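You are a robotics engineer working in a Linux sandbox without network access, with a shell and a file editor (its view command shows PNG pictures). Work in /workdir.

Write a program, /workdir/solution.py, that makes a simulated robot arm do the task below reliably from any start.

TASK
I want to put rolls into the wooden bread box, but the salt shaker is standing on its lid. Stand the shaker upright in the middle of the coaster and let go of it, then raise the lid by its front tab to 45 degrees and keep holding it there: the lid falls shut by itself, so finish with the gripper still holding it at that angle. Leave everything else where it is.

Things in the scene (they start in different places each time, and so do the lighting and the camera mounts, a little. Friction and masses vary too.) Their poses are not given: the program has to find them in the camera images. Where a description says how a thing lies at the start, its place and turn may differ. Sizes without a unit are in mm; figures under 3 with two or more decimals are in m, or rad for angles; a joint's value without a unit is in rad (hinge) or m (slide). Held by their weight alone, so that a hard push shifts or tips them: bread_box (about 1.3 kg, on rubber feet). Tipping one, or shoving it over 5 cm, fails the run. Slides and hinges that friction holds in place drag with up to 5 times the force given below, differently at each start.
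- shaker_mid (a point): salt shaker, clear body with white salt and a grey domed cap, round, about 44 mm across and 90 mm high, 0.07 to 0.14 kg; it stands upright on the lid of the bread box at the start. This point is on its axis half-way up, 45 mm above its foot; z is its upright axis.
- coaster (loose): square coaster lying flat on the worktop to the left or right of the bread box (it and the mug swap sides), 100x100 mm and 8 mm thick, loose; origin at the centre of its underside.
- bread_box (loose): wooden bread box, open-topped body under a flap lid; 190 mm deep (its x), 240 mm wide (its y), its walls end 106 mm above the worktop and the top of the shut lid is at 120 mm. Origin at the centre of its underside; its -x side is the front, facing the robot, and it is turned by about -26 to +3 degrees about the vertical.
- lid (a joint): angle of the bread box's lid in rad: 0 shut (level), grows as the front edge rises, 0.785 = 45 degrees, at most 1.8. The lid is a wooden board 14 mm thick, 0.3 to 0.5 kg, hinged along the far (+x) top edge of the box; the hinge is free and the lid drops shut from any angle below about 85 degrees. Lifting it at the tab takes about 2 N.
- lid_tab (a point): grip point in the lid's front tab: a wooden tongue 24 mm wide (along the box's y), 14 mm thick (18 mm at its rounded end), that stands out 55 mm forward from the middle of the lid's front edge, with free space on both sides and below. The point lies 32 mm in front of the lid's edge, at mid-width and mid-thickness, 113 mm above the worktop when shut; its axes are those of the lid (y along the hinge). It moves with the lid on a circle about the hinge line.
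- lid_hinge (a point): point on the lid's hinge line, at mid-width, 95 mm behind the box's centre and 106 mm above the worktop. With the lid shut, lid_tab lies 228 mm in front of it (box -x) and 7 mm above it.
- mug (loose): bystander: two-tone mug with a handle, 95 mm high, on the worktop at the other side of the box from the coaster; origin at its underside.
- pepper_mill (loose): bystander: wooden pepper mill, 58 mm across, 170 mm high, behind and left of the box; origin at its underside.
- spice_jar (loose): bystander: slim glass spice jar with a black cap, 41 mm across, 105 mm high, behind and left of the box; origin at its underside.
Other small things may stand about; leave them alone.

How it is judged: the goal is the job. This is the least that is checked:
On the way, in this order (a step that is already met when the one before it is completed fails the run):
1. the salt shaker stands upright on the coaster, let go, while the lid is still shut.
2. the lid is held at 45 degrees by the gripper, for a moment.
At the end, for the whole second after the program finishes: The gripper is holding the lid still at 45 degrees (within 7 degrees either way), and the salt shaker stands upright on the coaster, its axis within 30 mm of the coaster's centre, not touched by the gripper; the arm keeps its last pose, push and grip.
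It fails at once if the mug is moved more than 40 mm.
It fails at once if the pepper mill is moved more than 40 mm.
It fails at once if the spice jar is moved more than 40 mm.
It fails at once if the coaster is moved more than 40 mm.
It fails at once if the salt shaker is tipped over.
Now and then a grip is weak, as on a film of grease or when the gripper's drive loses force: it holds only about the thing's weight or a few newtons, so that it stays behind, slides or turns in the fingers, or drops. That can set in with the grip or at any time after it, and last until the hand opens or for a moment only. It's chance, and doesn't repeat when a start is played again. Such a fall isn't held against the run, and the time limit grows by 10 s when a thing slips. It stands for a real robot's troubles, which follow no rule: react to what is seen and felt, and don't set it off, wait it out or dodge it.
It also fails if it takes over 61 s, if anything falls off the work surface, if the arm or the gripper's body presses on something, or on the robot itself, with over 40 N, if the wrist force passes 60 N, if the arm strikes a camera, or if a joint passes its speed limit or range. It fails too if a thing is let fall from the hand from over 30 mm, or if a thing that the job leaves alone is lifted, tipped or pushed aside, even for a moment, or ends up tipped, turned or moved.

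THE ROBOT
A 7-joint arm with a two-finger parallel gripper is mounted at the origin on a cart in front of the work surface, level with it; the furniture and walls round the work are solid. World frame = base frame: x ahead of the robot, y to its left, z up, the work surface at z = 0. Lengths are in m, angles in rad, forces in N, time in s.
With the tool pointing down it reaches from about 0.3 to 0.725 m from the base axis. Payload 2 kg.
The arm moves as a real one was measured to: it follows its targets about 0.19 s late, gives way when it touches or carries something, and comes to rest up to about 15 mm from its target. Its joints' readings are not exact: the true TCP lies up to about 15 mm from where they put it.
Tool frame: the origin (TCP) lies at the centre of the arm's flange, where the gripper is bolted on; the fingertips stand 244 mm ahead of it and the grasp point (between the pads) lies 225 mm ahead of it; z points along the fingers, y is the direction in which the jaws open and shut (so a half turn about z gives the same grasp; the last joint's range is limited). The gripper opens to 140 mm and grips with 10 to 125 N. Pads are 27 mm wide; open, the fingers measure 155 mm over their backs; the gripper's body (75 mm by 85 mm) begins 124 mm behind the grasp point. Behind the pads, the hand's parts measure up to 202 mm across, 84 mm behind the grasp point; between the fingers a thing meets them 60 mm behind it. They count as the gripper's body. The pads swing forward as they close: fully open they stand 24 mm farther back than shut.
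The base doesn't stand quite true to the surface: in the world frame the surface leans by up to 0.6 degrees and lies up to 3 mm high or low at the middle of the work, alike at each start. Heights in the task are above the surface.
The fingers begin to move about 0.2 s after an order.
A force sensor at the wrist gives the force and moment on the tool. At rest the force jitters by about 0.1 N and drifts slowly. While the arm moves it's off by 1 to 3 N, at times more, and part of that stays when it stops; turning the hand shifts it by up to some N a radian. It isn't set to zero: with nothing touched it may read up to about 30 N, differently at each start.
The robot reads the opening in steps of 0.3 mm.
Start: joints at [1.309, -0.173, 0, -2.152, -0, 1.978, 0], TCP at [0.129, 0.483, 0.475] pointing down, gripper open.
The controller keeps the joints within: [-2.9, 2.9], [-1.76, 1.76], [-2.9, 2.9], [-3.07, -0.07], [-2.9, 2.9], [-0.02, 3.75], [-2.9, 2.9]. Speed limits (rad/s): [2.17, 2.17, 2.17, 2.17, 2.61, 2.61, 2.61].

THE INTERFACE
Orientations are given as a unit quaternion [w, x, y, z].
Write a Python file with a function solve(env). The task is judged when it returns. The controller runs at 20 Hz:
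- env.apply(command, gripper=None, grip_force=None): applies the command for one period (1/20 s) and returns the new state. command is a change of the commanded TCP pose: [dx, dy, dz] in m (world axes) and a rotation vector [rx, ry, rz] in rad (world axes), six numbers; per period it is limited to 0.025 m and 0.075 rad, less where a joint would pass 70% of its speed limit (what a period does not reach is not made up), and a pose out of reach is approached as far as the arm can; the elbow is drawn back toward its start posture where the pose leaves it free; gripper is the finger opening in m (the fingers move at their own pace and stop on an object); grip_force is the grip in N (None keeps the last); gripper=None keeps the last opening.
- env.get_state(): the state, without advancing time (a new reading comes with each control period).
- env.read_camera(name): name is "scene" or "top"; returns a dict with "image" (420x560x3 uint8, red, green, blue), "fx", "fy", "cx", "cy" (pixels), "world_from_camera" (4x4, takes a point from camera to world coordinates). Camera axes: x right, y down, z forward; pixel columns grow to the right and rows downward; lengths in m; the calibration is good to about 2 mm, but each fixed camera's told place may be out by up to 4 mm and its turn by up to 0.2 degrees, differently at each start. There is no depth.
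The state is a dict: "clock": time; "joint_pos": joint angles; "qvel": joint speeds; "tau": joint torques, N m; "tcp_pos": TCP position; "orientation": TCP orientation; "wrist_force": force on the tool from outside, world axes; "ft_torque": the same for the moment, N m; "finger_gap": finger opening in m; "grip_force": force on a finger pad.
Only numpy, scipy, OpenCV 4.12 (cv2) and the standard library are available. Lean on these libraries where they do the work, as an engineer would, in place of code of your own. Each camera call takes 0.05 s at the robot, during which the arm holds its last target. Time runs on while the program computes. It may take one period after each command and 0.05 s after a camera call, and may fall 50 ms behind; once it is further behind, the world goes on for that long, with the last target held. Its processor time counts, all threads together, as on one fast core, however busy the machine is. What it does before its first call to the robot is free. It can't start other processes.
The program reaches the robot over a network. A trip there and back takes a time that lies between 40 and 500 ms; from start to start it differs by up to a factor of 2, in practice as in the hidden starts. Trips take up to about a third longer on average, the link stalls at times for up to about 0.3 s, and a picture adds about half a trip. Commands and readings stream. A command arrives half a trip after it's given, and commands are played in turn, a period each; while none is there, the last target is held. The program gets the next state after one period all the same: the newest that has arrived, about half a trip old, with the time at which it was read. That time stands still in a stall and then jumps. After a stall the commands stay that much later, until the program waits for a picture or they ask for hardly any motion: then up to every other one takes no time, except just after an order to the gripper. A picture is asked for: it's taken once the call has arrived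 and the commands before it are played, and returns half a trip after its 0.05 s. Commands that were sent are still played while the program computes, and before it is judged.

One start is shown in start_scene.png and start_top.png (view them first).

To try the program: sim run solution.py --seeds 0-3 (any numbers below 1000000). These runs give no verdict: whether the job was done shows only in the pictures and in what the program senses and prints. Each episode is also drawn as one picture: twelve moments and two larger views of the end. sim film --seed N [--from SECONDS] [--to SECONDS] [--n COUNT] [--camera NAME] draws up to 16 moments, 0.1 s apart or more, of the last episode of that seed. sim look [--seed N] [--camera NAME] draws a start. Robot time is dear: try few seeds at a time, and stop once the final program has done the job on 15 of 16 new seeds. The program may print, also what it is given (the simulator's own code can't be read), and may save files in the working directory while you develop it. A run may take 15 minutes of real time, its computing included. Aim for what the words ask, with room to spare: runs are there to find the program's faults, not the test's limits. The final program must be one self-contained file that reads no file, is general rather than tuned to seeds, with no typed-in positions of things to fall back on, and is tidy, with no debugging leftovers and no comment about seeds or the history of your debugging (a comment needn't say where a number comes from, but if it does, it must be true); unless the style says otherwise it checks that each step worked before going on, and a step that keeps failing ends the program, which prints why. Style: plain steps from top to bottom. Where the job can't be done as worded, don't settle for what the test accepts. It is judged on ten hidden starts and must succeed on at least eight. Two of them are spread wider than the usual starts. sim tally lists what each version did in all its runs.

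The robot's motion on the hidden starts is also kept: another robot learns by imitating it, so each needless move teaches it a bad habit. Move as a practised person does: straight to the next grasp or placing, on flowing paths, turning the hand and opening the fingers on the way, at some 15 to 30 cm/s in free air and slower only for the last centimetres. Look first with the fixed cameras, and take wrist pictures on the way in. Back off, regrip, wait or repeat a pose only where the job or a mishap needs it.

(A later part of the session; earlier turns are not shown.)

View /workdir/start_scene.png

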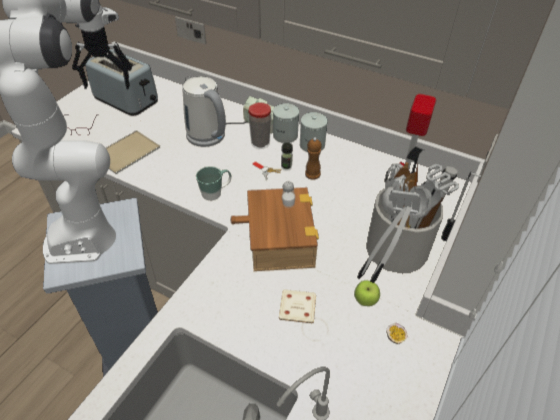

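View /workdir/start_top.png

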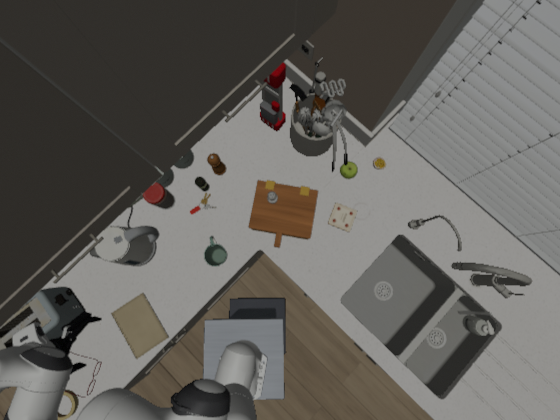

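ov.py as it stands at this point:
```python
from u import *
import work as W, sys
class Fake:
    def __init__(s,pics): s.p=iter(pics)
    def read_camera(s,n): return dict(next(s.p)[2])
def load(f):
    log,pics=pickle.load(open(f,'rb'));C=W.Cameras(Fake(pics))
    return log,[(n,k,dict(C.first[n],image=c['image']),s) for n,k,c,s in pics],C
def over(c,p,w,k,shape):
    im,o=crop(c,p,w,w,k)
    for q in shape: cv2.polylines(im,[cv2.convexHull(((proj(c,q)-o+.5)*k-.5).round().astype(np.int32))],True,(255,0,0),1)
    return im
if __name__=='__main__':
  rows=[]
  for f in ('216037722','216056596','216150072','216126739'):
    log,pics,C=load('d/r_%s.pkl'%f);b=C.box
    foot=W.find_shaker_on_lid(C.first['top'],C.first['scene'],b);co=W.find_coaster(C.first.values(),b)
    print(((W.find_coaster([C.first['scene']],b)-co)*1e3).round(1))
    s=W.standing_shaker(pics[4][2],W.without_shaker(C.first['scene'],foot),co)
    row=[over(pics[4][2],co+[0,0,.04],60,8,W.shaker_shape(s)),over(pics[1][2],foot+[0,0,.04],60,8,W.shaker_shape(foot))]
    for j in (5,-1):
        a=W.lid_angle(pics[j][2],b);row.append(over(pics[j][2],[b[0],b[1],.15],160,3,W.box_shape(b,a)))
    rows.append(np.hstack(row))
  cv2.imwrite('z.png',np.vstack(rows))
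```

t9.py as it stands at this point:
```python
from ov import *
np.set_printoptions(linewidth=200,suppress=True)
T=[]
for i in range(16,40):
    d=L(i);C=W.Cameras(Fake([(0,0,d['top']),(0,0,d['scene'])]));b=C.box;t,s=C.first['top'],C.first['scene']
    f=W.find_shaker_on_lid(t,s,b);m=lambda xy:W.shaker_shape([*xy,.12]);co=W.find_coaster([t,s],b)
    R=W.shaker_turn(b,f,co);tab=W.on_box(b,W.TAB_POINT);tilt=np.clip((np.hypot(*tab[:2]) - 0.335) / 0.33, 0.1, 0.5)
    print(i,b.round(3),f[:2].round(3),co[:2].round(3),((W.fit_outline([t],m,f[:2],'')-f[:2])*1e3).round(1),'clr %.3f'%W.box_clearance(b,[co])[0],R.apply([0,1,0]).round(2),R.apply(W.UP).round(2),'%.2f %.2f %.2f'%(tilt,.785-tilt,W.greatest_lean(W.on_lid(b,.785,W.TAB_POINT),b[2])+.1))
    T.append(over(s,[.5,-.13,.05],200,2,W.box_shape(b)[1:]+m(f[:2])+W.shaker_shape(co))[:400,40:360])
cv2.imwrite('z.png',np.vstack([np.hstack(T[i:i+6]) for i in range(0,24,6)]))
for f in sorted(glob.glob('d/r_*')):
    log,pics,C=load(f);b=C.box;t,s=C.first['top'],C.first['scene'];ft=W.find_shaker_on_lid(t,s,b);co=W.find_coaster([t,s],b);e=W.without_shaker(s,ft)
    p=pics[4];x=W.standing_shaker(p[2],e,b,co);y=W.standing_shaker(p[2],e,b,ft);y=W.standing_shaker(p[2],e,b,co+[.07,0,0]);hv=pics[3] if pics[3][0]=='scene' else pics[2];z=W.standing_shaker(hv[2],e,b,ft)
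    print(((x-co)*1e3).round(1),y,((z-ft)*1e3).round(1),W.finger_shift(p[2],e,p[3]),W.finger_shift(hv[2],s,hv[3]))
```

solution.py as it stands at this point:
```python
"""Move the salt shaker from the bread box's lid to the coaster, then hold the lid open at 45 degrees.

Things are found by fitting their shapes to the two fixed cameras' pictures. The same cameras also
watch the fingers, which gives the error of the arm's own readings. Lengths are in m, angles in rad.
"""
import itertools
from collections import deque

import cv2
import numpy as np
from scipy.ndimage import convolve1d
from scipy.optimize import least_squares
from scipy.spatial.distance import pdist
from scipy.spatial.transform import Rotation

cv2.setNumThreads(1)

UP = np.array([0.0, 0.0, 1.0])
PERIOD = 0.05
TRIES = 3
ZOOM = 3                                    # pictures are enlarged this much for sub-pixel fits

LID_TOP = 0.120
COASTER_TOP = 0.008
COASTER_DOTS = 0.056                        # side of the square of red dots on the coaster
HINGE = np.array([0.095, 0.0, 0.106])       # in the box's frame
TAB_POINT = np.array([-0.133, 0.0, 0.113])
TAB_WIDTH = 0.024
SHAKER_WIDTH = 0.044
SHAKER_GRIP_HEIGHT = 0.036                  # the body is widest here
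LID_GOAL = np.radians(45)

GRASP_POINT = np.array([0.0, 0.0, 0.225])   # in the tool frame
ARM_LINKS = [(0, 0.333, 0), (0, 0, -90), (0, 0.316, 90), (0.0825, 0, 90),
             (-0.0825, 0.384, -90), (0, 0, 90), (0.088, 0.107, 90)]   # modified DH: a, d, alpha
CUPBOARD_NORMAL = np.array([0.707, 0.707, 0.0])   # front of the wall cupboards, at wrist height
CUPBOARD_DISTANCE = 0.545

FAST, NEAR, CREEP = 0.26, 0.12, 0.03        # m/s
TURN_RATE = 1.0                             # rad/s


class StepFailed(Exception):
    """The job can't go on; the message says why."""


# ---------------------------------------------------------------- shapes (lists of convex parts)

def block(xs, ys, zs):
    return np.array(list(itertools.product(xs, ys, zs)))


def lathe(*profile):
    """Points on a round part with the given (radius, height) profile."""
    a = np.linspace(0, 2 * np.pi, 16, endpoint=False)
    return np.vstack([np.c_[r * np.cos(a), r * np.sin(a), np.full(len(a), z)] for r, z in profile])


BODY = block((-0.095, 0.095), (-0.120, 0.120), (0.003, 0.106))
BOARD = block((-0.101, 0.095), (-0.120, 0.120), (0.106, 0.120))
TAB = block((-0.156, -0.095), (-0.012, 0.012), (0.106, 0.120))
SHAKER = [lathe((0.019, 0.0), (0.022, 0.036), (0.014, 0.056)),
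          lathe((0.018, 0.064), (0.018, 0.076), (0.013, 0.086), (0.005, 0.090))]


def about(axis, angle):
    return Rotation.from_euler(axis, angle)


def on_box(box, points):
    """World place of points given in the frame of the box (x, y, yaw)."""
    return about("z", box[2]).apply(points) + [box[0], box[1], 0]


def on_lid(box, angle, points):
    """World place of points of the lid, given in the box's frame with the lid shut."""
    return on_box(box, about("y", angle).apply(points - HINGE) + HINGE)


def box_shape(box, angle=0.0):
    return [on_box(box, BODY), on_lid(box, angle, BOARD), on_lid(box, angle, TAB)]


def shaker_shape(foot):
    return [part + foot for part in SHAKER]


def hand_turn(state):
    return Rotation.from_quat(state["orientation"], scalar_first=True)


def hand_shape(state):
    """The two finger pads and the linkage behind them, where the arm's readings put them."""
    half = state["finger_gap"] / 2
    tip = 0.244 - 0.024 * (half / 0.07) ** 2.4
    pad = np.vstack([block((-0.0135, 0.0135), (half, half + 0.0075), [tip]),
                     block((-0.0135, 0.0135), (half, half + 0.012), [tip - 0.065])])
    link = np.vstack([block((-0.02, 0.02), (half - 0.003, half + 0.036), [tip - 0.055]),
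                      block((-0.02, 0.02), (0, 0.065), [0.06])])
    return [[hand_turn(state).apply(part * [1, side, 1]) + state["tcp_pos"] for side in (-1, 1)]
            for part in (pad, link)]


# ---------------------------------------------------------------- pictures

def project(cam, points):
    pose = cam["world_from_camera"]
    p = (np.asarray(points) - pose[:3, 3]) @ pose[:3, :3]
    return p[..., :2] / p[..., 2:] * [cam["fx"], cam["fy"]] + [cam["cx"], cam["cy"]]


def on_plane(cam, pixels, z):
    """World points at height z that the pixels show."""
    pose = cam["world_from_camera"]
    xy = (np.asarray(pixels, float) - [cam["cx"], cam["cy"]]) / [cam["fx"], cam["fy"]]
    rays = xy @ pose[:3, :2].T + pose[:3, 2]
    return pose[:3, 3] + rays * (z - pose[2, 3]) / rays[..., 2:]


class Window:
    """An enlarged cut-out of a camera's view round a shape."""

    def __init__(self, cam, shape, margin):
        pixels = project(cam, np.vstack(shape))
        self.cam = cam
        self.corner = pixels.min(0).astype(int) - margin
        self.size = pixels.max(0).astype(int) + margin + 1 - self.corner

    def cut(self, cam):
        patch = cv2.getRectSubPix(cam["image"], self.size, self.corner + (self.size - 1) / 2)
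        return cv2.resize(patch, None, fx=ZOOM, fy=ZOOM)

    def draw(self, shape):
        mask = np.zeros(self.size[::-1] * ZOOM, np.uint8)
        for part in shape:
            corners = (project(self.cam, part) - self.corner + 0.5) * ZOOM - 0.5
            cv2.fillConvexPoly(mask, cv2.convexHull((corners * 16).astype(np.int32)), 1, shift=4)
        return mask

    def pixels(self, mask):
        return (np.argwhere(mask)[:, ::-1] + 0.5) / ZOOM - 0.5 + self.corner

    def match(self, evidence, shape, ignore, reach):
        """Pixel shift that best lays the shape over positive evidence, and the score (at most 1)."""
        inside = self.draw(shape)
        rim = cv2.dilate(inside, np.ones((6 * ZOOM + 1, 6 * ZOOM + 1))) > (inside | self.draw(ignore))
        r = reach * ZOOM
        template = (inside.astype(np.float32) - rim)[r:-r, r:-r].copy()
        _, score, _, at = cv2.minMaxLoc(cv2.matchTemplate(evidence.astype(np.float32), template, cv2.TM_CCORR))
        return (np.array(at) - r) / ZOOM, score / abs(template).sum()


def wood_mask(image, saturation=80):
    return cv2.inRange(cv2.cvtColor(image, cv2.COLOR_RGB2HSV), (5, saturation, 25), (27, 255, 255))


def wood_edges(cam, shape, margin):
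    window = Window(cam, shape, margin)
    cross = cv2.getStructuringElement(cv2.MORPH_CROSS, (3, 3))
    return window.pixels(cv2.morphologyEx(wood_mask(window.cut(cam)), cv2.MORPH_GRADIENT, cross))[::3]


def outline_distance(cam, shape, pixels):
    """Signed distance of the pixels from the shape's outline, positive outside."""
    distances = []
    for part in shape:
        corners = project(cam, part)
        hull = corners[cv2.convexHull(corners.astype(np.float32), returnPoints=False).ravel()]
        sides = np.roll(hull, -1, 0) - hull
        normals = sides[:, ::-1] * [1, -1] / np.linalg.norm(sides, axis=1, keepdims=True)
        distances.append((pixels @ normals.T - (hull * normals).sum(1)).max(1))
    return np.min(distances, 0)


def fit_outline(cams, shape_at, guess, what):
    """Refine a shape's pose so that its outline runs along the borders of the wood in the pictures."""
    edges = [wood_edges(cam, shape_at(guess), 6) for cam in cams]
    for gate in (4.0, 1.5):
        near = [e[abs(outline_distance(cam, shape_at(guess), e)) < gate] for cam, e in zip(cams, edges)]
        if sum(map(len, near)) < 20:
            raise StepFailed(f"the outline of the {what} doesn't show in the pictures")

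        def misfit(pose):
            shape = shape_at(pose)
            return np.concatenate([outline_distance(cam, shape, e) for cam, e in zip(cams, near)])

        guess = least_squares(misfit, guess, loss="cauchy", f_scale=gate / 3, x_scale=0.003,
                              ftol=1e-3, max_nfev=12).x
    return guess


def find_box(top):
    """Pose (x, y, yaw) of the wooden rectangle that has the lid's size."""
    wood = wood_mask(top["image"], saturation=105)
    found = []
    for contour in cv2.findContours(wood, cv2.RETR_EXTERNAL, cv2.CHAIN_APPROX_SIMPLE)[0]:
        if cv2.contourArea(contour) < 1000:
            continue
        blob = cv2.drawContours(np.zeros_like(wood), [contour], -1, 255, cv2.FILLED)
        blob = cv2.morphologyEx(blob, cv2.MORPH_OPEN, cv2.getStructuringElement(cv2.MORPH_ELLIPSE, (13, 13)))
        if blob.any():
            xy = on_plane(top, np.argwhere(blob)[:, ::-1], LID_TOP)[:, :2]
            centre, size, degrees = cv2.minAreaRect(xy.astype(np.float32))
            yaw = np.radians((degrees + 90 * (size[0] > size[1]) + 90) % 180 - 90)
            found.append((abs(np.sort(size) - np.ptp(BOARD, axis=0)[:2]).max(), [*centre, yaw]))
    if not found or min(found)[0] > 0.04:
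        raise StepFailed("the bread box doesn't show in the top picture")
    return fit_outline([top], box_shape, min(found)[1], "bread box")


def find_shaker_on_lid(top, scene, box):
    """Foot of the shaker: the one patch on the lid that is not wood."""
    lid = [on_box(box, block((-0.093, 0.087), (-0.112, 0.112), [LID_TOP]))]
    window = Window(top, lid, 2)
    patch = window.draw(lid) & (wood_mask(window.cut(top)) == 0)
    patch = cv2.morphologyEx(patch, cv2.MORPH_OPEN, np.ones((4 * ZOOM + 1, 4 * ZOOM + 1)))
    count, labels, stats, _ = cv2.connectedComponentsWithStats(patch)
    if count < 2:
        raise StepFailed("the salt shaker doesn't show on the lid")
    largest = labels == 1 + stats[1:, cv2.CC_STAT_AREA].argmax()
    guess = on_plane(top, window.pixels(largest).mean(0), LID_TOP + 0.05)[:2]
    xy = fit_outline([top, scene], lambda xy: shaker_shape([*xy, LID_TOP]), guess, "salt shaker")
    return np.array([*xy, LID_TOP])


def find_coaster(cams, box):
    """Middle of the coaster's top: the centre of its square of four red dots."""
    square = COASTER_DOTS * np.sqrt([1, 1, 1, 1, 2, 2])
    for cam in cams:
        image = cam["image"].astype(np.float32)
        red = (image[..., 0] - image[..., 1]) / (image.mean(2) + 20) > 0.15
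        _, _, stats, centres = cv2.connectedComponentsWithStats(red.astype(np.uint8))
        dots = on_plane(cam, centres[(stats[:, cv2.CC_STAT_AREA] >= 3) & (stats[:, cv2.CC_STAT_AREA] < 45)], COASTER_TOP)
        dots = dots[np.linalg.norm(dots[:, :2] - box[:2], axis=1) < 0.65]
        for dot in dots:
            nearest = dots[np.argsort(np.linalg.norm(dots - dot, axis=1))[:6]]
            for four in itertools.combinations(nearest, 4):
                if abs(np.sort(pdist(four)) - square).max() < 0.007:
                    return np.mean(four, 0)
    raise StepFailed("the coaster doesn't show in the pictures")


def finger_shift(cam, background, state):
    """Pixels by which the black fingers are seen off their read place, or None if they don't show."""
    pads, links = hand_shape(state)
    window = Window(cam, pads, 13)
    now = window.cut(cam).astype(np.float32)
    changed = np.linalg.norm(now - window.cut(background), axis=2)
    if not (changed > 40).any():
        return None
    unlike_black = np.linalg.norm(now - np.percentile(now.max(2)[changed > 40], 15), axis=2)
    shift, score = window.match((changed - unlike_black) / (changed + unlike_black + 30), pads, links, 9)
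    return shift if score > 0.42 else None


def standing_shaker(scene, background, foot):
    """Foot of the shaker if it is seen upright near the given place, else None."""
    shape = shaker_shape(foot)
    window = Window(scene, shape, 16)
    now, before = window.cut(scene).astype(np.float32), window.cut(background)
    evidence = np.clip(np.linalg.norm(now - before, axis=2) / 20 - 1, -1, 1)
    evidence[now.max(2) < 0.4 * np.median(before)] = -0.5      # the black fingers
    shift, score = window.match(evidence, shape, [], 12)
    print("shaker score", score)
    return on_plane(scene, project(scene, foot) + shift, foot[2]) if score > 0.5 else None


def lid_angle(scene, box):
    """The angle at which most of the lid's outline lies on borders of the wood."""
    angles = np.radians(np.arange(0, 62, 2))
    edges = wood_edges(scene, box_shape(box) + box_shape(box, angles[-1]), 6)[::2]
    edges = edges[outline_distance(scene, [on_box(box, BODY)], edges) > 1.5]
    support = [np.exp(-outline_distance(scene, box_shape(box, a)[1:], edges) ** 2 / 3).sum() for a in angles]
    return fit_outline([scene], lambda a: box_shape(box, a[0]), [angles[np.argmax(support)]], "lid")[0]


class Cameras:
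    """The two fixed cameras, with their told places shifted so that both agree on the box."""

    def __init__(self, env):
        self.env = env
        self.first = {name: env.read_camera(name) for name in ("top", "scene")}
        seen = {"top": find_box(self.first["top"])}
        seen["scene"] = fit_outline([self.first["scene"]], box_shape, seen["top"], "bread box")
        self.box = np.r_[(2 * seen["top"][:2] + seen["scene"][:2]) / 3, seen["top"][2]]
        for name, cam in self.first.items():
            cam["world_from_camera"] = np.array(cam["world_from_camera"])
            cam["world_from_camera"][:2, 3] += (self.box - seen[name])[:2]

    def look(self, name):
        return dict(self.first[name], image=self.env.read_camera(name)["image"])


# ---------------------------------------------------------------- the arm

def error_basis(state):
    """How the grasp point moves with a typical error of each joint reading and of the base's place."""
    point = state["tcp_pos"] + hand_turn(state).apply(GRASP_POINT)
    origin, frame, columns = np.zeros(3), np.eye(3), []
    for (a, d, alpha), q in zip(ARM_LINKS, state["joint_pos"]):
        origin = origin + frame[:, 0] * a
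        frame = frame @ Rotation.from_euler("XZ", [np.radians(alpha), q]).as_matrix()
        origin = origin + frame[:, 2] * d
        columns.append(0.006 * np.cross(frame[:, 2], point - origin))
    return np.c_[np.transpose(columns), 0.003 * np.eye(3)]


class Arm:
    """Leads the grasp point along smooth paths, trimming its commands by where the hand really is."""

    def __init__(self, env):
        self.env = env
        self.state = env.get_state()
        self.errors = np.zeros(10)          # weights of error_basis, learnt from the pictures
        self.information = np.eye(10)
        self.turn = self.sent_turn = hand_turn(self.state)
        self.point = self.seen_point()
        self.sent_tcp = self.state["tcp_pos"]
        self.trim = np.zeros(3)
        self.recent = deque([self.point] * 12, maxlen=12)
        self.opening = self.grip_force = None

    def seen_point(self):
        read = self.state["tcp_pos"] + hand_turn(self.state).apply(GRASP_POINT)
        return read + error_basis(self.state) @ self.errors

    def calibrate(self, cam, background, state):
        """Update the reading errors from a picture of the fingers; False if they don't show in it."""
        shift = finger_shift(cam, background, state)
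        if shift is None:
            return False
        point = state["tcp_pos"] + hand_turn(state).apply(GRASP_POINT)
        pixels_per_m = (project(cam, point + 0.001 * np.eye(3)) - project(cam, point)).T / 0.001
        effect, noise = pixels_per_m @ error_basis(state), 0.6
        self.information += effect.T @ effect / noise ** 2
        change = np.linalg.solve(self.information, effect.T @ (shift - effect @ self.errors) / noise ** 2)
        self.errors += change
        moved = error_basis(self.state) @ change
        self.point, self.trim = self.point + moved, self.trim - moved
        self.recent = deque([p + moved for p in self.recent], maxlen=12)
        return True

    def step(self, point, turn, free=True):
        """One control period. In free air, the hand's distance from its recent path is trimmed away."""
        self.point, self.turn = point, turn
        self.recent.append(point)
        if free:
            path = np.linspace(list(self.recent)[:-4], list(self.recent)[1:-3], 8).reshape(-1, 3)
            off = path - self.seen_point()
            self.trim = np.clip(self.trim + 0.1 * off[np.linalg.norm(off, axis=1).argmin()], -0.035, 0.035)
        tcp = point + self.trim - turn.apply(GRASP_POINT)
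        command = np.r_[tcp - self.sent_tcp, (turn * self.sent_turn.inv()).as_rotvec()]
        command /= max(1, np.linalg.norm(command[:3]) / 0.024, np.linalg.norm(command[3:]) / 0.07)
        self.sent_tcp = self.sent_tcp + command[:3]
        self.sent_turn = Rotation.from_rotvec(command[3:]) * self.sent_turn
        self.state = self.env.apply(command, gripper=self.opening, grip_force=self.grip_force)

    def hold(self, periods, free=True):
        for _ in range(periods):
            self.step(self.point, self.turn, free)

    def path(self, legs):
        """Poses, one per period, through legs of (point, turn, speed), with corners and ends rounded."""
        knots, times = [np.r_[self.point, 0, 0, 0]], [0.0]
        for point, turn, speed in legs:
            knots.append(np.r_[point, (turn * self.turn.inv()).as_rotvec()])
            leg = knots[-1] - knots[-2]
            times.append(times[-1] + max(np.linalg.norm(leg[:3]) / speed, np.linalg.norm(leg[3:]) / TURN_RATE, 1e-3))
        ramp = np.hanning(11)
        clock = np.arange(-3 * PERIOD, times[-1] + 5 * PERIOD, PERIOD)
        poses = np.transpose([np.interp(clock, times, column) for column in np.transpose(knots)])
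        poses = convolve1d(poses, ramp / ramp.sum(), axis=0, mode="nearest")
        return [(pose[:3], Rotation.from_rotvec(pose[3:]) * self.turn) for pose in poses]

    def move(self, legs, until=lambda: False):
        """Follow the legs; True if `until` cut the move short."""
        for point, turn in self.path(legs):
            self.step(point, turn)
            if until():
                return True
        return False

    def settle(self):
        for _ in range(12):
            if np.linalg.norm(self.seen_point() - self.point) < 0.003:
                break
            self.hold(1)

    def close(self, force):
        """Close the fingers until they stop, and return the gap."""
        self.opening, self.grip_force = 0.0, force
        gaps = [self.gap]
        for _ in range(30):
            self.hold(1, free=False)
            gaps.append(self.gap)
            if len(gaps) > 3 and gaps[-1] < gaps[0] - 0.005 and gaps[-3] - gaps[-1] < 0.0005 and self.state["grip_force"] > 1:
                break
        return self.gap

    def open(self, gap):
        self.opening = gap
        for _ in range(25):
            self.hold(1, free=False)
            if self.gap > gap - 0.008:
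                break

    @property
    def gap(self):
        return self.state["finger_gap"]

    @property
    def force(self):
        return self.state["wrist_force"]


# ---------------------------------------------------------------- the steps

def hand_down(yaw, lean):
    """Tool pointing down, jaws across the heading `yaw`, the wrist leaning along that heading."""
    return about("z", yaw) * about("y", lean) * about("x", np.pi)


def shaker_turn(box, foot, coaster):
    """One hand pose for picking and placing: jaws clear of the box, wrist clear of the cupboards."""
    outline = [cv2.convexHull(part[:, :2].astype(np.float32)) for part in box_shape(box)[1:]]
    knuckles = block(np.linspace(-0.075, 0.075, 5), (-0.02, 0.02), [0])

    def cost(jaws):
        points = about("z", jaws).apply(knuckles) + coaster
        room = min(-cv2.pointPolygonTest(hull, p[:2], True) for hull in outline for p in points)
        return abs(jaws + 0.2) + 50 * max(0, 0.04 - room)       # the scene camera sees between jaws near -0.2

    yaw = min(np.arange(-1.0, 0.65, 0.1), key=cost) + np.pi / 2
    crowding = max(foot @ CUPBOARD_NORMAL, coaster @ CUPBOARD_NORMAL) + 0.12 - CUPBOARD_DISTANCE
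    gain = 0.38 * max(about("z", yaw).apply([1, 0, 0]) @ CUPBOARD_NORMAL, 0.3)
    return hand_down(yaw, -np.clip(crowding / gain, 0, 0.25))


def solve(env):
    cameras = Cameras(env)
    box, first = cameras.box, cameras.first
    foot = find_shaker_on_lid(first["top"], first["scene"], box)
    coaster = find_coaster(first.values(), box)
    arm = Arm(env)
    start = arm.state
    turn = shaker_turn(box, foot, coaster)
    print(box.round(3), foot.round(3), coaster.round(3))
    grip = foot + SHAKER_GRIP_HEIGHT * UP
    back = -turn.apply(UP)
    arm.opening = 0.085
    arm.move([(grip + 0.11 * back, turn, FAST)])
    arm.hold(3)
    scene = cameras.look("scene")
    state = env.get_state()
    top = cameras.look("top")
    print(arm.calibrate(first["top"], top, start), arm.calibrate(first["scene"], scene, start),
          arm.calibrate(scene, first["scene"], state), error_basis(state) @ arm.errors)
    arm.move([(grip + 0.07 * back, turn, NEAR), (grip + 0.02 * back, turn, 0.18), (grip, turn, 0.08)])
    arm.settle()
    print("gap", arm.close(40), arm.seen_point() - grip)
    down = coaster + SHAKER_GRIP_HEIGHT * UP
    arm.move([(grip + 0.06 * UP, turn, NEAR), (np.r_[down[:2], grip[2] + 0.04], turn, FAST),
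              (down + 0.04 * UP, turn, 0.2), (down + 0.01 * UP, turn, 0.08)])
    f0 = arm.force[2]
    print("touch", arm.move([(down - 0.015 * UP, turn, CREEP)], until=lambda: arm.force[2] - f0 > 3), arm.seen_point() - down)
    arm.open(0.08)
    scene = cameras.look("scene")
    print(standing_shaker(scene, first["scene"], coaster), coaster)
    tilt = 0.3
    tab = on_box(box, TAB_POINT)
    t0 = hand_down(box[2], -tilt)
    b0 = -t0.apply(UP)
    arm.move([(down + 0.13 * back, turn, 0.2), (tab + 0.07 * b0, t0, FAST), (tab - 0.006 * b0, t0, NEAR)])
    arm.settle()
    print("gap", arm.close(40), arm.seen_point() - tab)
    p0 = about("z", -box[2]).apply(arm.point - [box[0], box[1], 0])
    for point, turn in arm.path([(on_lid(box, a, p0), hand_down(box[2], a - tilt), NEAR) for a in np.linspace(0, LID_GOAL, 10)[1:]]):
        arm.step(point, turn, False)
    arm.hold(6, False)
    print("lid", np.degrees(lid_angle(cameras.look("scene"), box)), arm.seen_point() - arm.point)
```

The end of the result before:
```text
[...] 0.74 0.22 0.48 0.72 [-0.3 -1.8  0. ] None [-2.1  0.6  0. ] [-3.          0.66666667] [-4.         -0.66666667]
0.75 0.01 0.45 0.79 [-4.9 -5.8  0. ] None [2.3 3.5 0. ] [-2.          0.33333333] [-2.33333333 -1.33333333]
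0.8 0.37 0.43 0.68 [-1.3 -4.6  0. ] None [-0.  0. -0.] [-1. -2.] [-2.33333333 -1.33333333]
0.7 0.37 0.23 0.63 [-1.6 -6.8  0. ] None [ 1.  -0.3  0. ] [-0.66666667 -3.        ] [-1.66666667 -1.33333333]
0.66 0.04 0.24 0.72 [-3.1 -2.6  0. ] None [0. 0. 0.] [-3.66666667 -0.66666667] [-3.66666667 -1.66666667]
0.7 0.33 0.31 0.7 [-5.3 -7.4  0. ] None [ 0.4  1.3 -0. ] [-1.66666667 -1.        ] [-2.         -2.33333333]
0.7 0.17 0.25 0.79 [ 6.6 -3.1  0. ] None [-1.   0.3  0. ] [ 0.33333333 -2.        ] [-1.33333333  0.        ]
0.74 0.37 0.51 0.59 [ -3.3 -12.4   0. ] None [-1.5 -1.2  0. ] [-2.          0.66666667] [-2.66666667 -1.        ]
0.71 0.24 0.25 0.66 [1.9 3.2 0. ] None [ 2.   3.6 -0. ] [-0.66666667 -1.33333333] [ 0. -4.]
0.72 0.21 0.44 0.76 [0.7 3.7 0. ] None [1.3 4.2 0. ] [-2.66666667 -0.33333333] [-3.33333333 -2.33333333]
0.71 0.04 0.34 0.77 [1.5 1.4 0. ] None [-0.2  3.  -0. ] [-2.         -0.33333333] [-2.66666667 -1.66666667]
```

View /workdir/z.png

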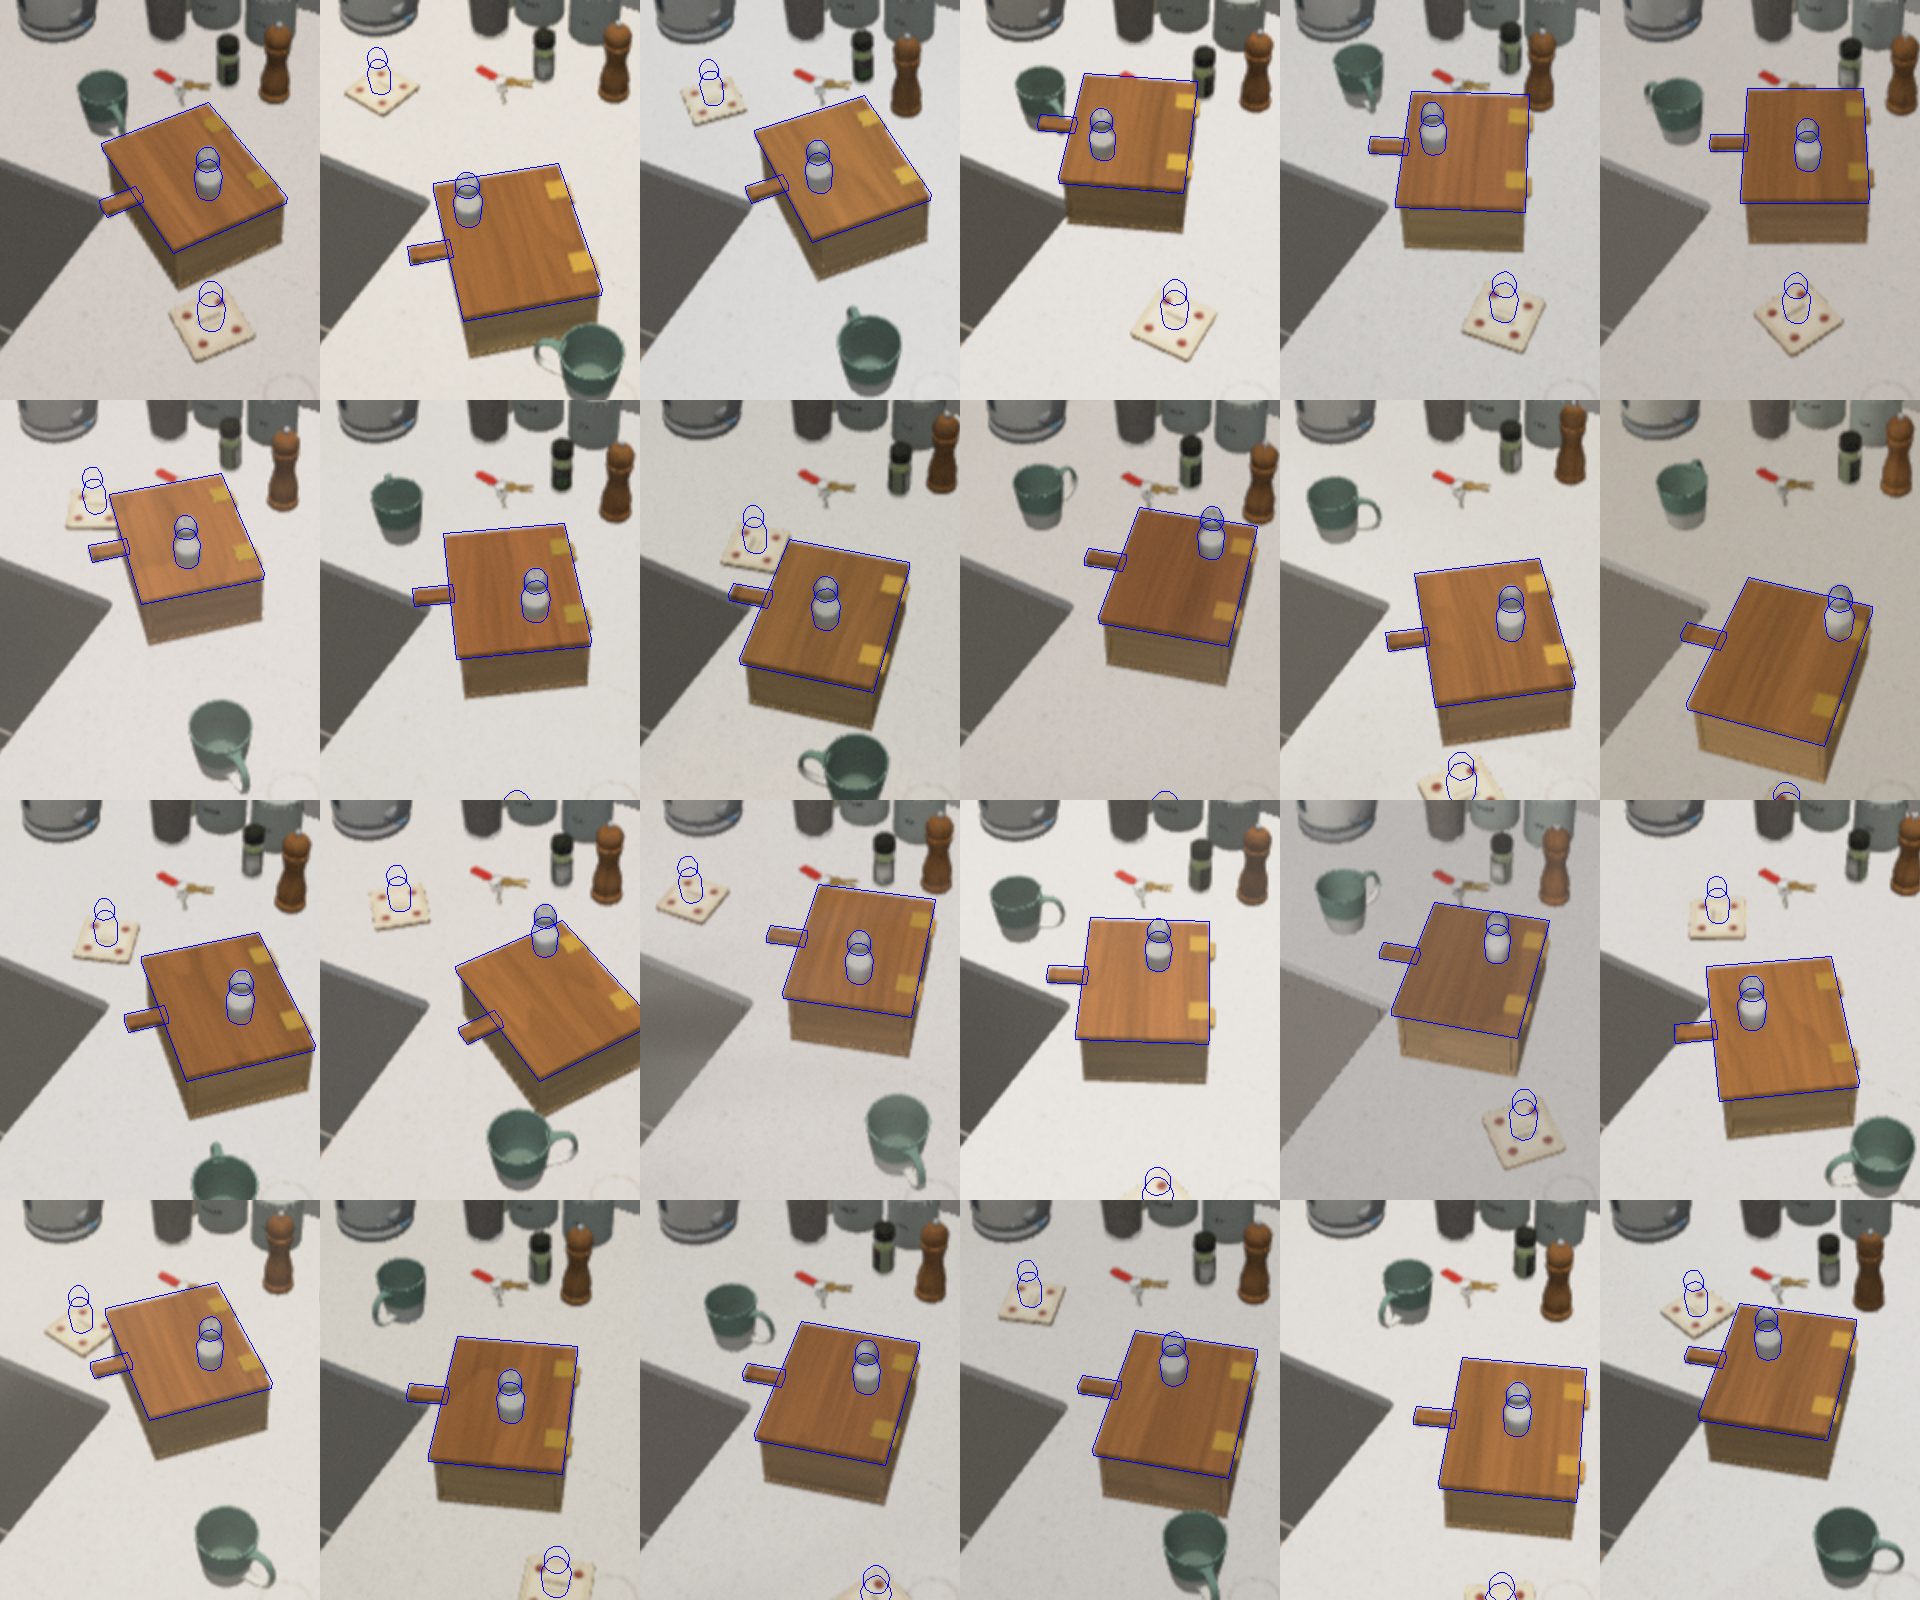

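```bash
cd /workdir; python3 - <<'E'
s=open('work.py').read()
def rep(a,b):
    global s
    assert s.count(a)==1,a
    s=s.replace(a,b)
rep('if score > 0.55 else None','if score > 0.5 and abs(shift).max() < 11 else None')
rep('within about 4 cm','within about 3 cm')
rep('in (85, 115)','in (75, 105)')
a=s.index('class Cameras');b=s.index('# ---------------------------------------------------------------- the arm')
s=s[:a]+'''def white_gain(image):
    """Colour gains that turn the worktop, the bright part of the picture's middle, a fixed grey."""
    rows, columns = image.shape[:2]
    middle = image[rows // 3:-rows // 3:2, columns // 3:-columns // 3:2].reshape(-1, 3)
    brightness = middle.sum(1)
    return np.diag(210 / np.median(middle[brightness >= np.median(brightness)], axis=0))


class Cameras:
    """The two fixed cameras, white-balanced, their told places shifted so that both agree on the box."""

    def __init__(self, env):
        self.env = env
        raw = {name: env.read_camera(name) for name in ("top", "scene")}
        self.gain = {name: white_gain(cam["image"]) for name, cam in raw.items()}
        self.first = {name: dict(cam, image=cv2.transform(cam["image"], self.gain[name]),
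                                 world_from_camera=np.array(cam["world_from_camera"])) for name, cam in raw.items()}
        seen = {"top": find_box(self.first["top"])}
        seen["scene"] = fit_outline([self.first["scene"]], box_shape, seen["top"], "bread box")
        self.box = np.r_[(2 * seen["top"][:2] + seen["scene"][:2]) / 3, seen["top"][2]]
        for name, cam in self.first.items():
            cam["world_from_camera"][:2, 3] += (self.box - seen[name])[:2]

    def look(self, name):
        return dict(self.first[name], image=cv2.transform(self.env.read_camera(name)["image"], self.gain[name]))


'''+s[b:]
open('work.py','w').write(s)
E
sed -i "s/image=c\['image'\])/image=cv2.transform(c['image'],C.gain[n]))/" ov.py
sed -i "s/range(16,40)/range(0,40)/; s/^    print(i,b.round(3),f.*/    print(i,b.round(3),f[:2].round(3),co[:2].round(3),((W.fit_outline([t],m,f[:2],'')-f[:2])*1e3).round(1),np.diag(C.gain['scene']).round(2),np.diag(C.gain['top']).round(2))/" t9.py
echo "    print('   ',np.degrees(W.lid_angle(pics[-1][2],b)).round(1),[W.finger_shift(C.first[n],[q[2] for q in pics[2:4] if q[0]==n][0],pics[0][3]) for n in ('top','scene')])" >> t9.py
python3 t9.py | grep -v moved| tr '\n' '~' | sed 's/DBG score \([0-9.-]*\)~/\1 /g' | tr '~' '\n'
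cat > fault.py <<'E'

_apply=_Env.apply
def _fapply(s,c,gripper=None,grip_force=None):
    st=s.e.get_state(); z=(st['tcp_pos']+hand_turn(st).apply(GRASP_POINT))[2]
    if not hasattr(s,'n'): s.n=0; s.f={}; s.prev=None
    if gripper==0.0 and s.prev!=0.0: s.n+=1; s.t=0; s.z0=z; s.on=None
    s.prev=gripper; g=gripper; spoof=None
    if gripper==0.0:
        s.t+=1; mode=FAULTS.get(s.n)
        if mode=='behind' and s.t>11:
            g=.044; h=(z-s.z0)*1e3+17; spoof=np.interp(h,[35,45,55,65,88,92],[40,36.7,34.4,32,31,0])*1e-3
        if mode=='drive' and s.t>32: spoof='force'
        if mode=='late' and s.t>45: spoof='force'
        if mode=='liddrop' and 30<s.t<38: g=.04
        if mode=='lidslide' and s.on is None and z>s.z0+.03: s.on=s.t
        if mode=='lidslide' and s.on and s.t<s.on+3: g=.025
        if mode=='drop' and z<.10 and s.on is None: s.on=s.t
        if mode=='drop' and s.on and s.t<s.on+8: g=.06
    st=dict(_apply(s,c,g,grip_force))
    if spoof=='force': st['grip_force']=2.
    elif spoof is not None: st['finger_gap']=spoof; st['grip_force']=40.*(spoof>0)
    return st
_Env.apply=_fapply
E
mk(){ (cat work.py harness.py fault.py; echo "FAULTS=$2") > $1; }
mk f1.py "{1:'behind',3:'liddrop'}"; mk f2.py "{1:'drive',3:'lidslide'}"
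sim run f1.py --seeds 100; sim run f2.py --seeds 106
```

```text
0 [ 0.555 -0.176 -0.161] [ 0.557 -0.208] [ 0.498 -0.423] [-2.4  1. ] [0.96 0.96 0.98] [1.33 1.33 1.35]
1 [ 0.592 -0.102  0.233] [ 0.637 -0.081] [0.388 0.181] [-2.  -2.4] [0.95 0.96 1.01] [1.34 1.34 1.37]
2 [ 0.583 -0.146 -0.076] [ 0.51 -0.19] [ 0.473 -0.421] [0.5 0.9] [0.94 0.95 0.97] [1.29 1.3  1.34]
3 [ 0.539 -0.193 -0.463] [ 0.551 -0.259] [ 0.456 -0.421] [3.4 0.4] [0.96 0.96 0.98] [1.29 1.3  1.3 ]
4 [ 0.592 -0.202 -0.569] [ 0.595 -0.205] [ 0.556 -0.431] [ 0.9 -1.3] [0.95 0.97 0.98] [1.4  1.4  1.42]
5 [ 0.557 -0.048 -0.264] [0.514 0.008] [0.399 0.255] [ 0.2 -1.3] [0.95 0.97 1.  ] [1.4  1.41 1.44]
6 [ 0.579 -0.147 -0.378] [ 0.559 -0.076] [ 0.463 -0.325] [-1.5 -2.4] [1.01 1.04 1.1 ] [1.47 1.48 1.5 ]
7 [ 0.594 -0.185 -0.822] [ 0.582 -0.217] [0.388 0.183] [-0.1  0.3] [0.95 0.98 1.01] [1.4  1.42 1.45]
8 [ 0.584 -0.146 -0.054] [ 0.606 -0.064] [ 0.392 -0.311] [-3.1 -2.7] [0.95 0.98 1.  ] [1.4  1.41 1.43]
9 [ 0.597 -0.068 -0.172] [ 0.578 -0.142] [ 0.484 -0.534] [ 1.6 -0.5] [0.92 0.93 0.93] [1.35 1.36 1.36]
10 [ 0.536 -0.237 -0.221] [ 0.588 -0.179] [0.469 0.11 ] [-0.7  0.2] [1.   1.02 1.08] [1.3  1.31 1.33]
11 [ 0.553 -0.211 -0.862] [ 0.544 -0.241] [0.509 0.072] [ 0.4 -0.9] [1.02 1.05 1.08] [1.35 1.35 1.36]
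12 [ 0.599 -0.135 -0.529] [ 0.626 -0.055] [0.391 0.227] [ 1.5 -1.9] [0.93 0.95 0.97] [1.4  1.42 1.46]
13 [ 0.574 -0.222 -0.134] [ 0.516 -0.202] [0.514 0.157] [-1.6  0.4] [1.07 1.11 1.14] [1.4  1.41 1.44]
14 [ 0.556 -0.119  0.169] [ 0.583 -0.121] [0.375 0.256] [ 0.  -0.3] [1.01 1.02 1.05] [1.3  1.31 1.34]
15 [ 0.543 -0.085 -0.715] [ 0.54 -0.14] [0.407 0.158] [0.5 0.4] [0.98 1.   1.04] [1.4  1.41 1.43]
16 [ 0.554 -0.142  0.209] [ 0.561 -0.195] [ 0.517 -0.351] [0.1 0.7] [1.   1.04 1.08] [1.35 1.36 1.38]
17 [ 0.517 -0.267 -0.068] [ 0.46  -0.217] [0.405 0.222] [-0.2 -1.2] [0.92 0.94 0.97] [1.39 1.41 1.45]
18 [ 0.571 -0.13   0.096] [ 0.524 -0.168] [0.428 0.203] [-0.9  0.2] [0.96 0.96 0.97] [1.33 1.32 1.32]
19 [ 0.546 -0.04  -0.389] [ 0.485 -0.083] [ 0.526 -0.348] [0.  0.5] [0.91 0.93 0.95] [1.33 1.34 1.35]
20 [ 0.558 -0.091 -0.356] [ 0.508 -0.078] [ 0.539 -0.338] [-0.6  0.5] [1.02 1.03 1.05] [1.28 1.27 1.28]
21 [ 0.591 -0.085 -0.287] [ 0.578 -0.133] [ 0.504 -0.328] [0.2 0.2] [1.09 1.12 1.15] [1.37 1.38 1.4 ]
22 [ 0.564 -0.059 -0.043] [ 0.55  -0.122] [0.458 0.167] [ 0.1 -0.5] [0.93 0.95 0.97] [1.3  1.33 1.35]
23 [ 0.546 -0.172 -0.169] [ 0.556 -0.236] [ 0.444 -0.51 ] [-0.   2.6] [0.95 0.97 0.99] [1.33 1.35 1.37]
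24 [ 0.525 -0.215 -0.539] [ 0.512 -0.237] [0.466 0.052] [1.6 0.2] [1.02 1.04 1.08] [1.41 1.4  1.43]
25 [ 0.595 -0.156 -0.511] [ 0.649 -0.131] [ 0.461 -0.519] [ 1.2 -2. ] [1.03 1.06 1.11] [1.41 1.43 1.45]
26 [ 0.545 -0.262 -0.141] [ 0.565 -0.282] [ 0.438 -0.451] [-0.5  0.2] [0.96 0.98 1.01] [1.49 1.48 1.53]
27 [ 0.493 -0.298 -0.597] [ 0.578 -0.281] [ 0.437 -0.495] [ 1.6 -0.1] [1.14 1.18 1.25] [1.58 1.59 1.65]
28 [ 0.582 -0.212  0.021] [ 0.589 -0.251] [0.453 0.077] [0.6 0.7] [0.95 0.97 0.99] [1.38 1.38 1.4 ]
29 [ 0.596 -0.206  0.223] [ 0.613 -0.118] [0.438 0.174] [-0.8 -0.6] [0.94 0.97 0.99] [1.42 1.45 1.49]
30 [ 0.612 -0.106 -0.489] [ 0.585 -0.167] [0.383 0.206] [0.4 0.2] [0.98 1.   1.03] [1.47 1.5  1.51]
31 [ 0.539 -0.15  -0.333] [ 0.561 -0.131] [ 0.456 -0.479] [ 0.1 -2.1] [0.91 0.92 0.94] [1.46 1.49 1.51]
32 [ 0.558 -0.131 -0.543] [ 0.595 -0.125] [ 0.554 -0.378] [ 0.9 -0.3] [1.12 1.15 1.17] [1.36 1.35 1.37]
33 [ 0.506 -0.235 -0.129] [ 0.467 -0.224] [0.484 0.122] [-0.8 -0.5] [0.95 0.97 0.99] [1.37 1.38 1.4 ]
34 [ 0.559 -0.084  0.059] [ 0.582 -0.132] [0.419 0.12 ] [ 0.5 -0.2] [0.93 0.95 0.98] [1.33 1.35 1.37]
35 [ 0.528 -0.197 -0.435] [ 0.523 -0.227] [ 0.514 -0.464] [-0.7 -0.1] [1.   1.02 1.07] [1.36 1.39 1.41]
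36 [ 0.554 -0.183 -0.555] [ 0.587 -0.194] [ 0.503 -0.494] [0.1 1.4] [1.01 1.03 1.06] [1.44 1.41 1.42]
37 [ 0.573 -0.213 -0.541] [ 0.576 -0.172] [0.425 0.192] [-1.7 -0.8] [1.06 1.08 1.1 ] [1.31 1.33 1.35]
38 [ 0.585 -0.263 -0.399] [ 0.58  -0.271] [ 0.49  -0.497] [-0.9  0.5] [0.93 0.95 0.97] [1.36 1.38 1.41]
39 [ 0.54  -0.129 -0.541] [ 0.529 -0.095] [0.467 0.157] [ 1.4 -2.1] [0.96 0.97 0.98] [1.32 1.31 1.33]
0.72 0.16 0.25 0.79 [-1.8  0.6  0. ] None [ 0.4  1.3 -0. ] [-0.66666667 -3.        ] [-1.33333333 -2.33333333]
    44.8 [array([-1.,  1.]), array([-1.33333333, -0.33333333])]
0.71 0.49 0.42 0.64 [-0.7 -3.5  0. ] None [-2.   0.6 -0. ] [-2.33333333 -1.        ] [-3.         -1.33333333]
    44.6 [array([-1.33333333,  2.33333333]), array([-2.66666667,  0.33333333])]
0.76 0.28 0.27 0.73 [ 0.8 -4.7  0. ] None [ 1.3  1.  -0. ] [-0.66666667 -1.66666667] [-1.66666667 -1.33333333]
    44.7 [array([1., 2.]), None]
0.67 0.21 0.14 0.73 [ 3.4 -2.1  0. ] None [2.7 2.1 0. ] [-0.33333333 -3.33333333] [-1.66666667 -2.66666667]
    45.0 [array([-0.66666667,  1.33333333]), array([-1.66666667,  0.66666667])]
0.69 0.2 0.24 0.77 [ 3.2 -2.2  0. ] None [ 0.4  1.3 -0. ] [-1.33333333 -2.66666667] [-2.33333333 -1.33333333]
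    45.9 [array([0.33333333, 1.66666667]), array([-3.        , -0.66666667])]
0.74 0.24 0.48 0.72 [-1.5 -1.5  0. ] None [-0.4 -1.5  0. ] [-3.33333333  0.33333333] [-4.         -0.66666667]
    44.7 [array([-1.        ,  2.33333333]), array([-3.33333333,  1.33333333])]
0.75 0.01 0.45 0.79 [-4.2 -8.   0. ] None [1.4 1.  0. ] [-2.          0.33333333] [-2.33333333 -1.        ]
    44.6 [array([0.66666667, 2.66666667]), array([-2.33333333, -1.33333333])]
0.79 0.27 0.42 0.67 [-1.6 -5.7 -0. ] None [-0.4 -1.4 -0. ] [-1.         -1.66666667] [-2.33333333 -1.        ]
    44.9 [array([0.        , 2.33333333]), array([-3.        ,  1.33333333])]
0.71 0.34 0.23 0.63 [-1.6 -6.8  0. ] None [-1.   0.3  0. ] [-0.66666667 -2.66666667] [-1.66666667 -1.33333333]
    44.5 [array([-0.66666667,  1.33333333]), array([-2.        ,  0.33333333])]
0.66 0.05 0.24 0.72 [-3.1 -2.6  0. ] None [-0.4 -1.2  0. ] [-3.66666667 -0.33333333] [-3.66666667 -1.33333333]
    44.9 [array([0.33333333, 3.66666667]), None]
0.7 0.33 0.3 0.7 [-5.7 -9.1  0. ] None [ 0.4  1.3 -0. ] [-1.66666667 -1.33333333] [-2.         -2.33333333]
    44.5 [array([-0.33333333,  1.33333333]), array([-2.33333333, -3.33333333])]
0.71 0.18 0.25 0.79 [ 6.6 -3.1  0. ] None [0. 0. 0.] [ 0.33333333 -2.        ] [-1.33333333  0.        ]
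    44.7 [array([1.        , 1.66666667]), None]
0.75 0.36 0.5 0.59 [ -3.3 -12.4   0. ] [0.44925046 0.27765557 0.008     ] [-1.5 -1.2  0. ] [-2.          0.66666667] [-2.66666667 -0.66666667]
    44.2 [array([0.        , 1.33333333]), None]
0.7 0.27 0.24 0.61 [1.9 3.2 0. ] None [ 1.  -0.3 -0. ] [-0.66666667 -1.33333333] [ 0.33333333 -3.66666667]
    43.7 [array([-0.66666667,  1.33333333]), array([-0.66666667,  0.33333333])]
0.72 0.22 0.46 0.75 [0.3 1.9 0. ] None [0.9 2.8 0. ] [-2.66666667  0.        ] [-3.33333333 -2.        ]
    44.6 [array([-1.66666667,  3.        ]), array([-3.,  1.])]
0.71 0.05 0.34 0.76 [1.5 1.4 0. ] None [-0.6  1.7 -0. ] [-2.         -0.33333333] [-2.66666667 -1.66666667]
    44.1 [array([0.        , 2.33333333]), array([-1.66666667,  1.33333333])]
seed 100: ran (27.39 s, 0.07 s of it while the program computed)
  peaks (forces smoothed over 0.04 s; joint_speed as a share of its limit): {'wrist_N': 7.16, 'joint_speed': 0.71}
  printed:
    DBG [ 0.546 -0.04  -0.388] [ 0.485 -0.083  0.12 ] [ 0.526 -0.348  0.008] [ 0. -0. -1.]
    DBG [True, True, True] [-0.0049  0.0031 -0.0028]
    The shaker slips in the fingers; putting it down.
    DBG score 0.72
    DBG off 8.6167 [-0.0458  0.2506  0.112 ]
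    DBG score 0.73
    DBG off 13.65 [ 0.0019 -0.0043 -0.    ]
    The tab is not held firmly; taking it again.
    DBG moved [-2.6 -0.  -0.1 35.7]
    DBG lid 48.04431639067301 [ 0.0031 -0.0053  0.005 ] 0.26308215042278904
    Done: the shaker stands on the coaster and the lid is held at 48 degrees.
    d/r_216991720.pkl
seed 100 drawn, picture: /workdir/pics/film_60_100.png
1 run
seed 106: ran (18.77 s, 0.08 s of it while the program computed)
  peaks (forces smoothed over 0.04 s; joint_speed as a share of its limit): {'wrist_N': 10.04, 'joint_speed': 0.58}
  printed:
    DBG [ 0.591 -0.085 -0.288] [ 0.578 -0.133  0.12 ] [ 0.504 -0.328  0.008] [ 0. -0. -1.]
    DBG [True, True, True] [-0.0045  0.008  -0.0041]
    The shaker slips in the fingers; putting it down.
    DBG score 0.71
    DBG off 10.15 [ 0.0016 -0.0055  0.    ]
    DBG moved [-5.5  3.6 11.  49.7]
    DBG lid 44.845432781080724 [-0.0029  0.0003 -0.0007] 0.39568108821565856
    Done: the shaker stands on the coaster and the lid is held at 45 degrees.
    d/r_217068272.pkl
seed 106 drawn, picture: /workdir/pics/film_61_106.png
1 run
```

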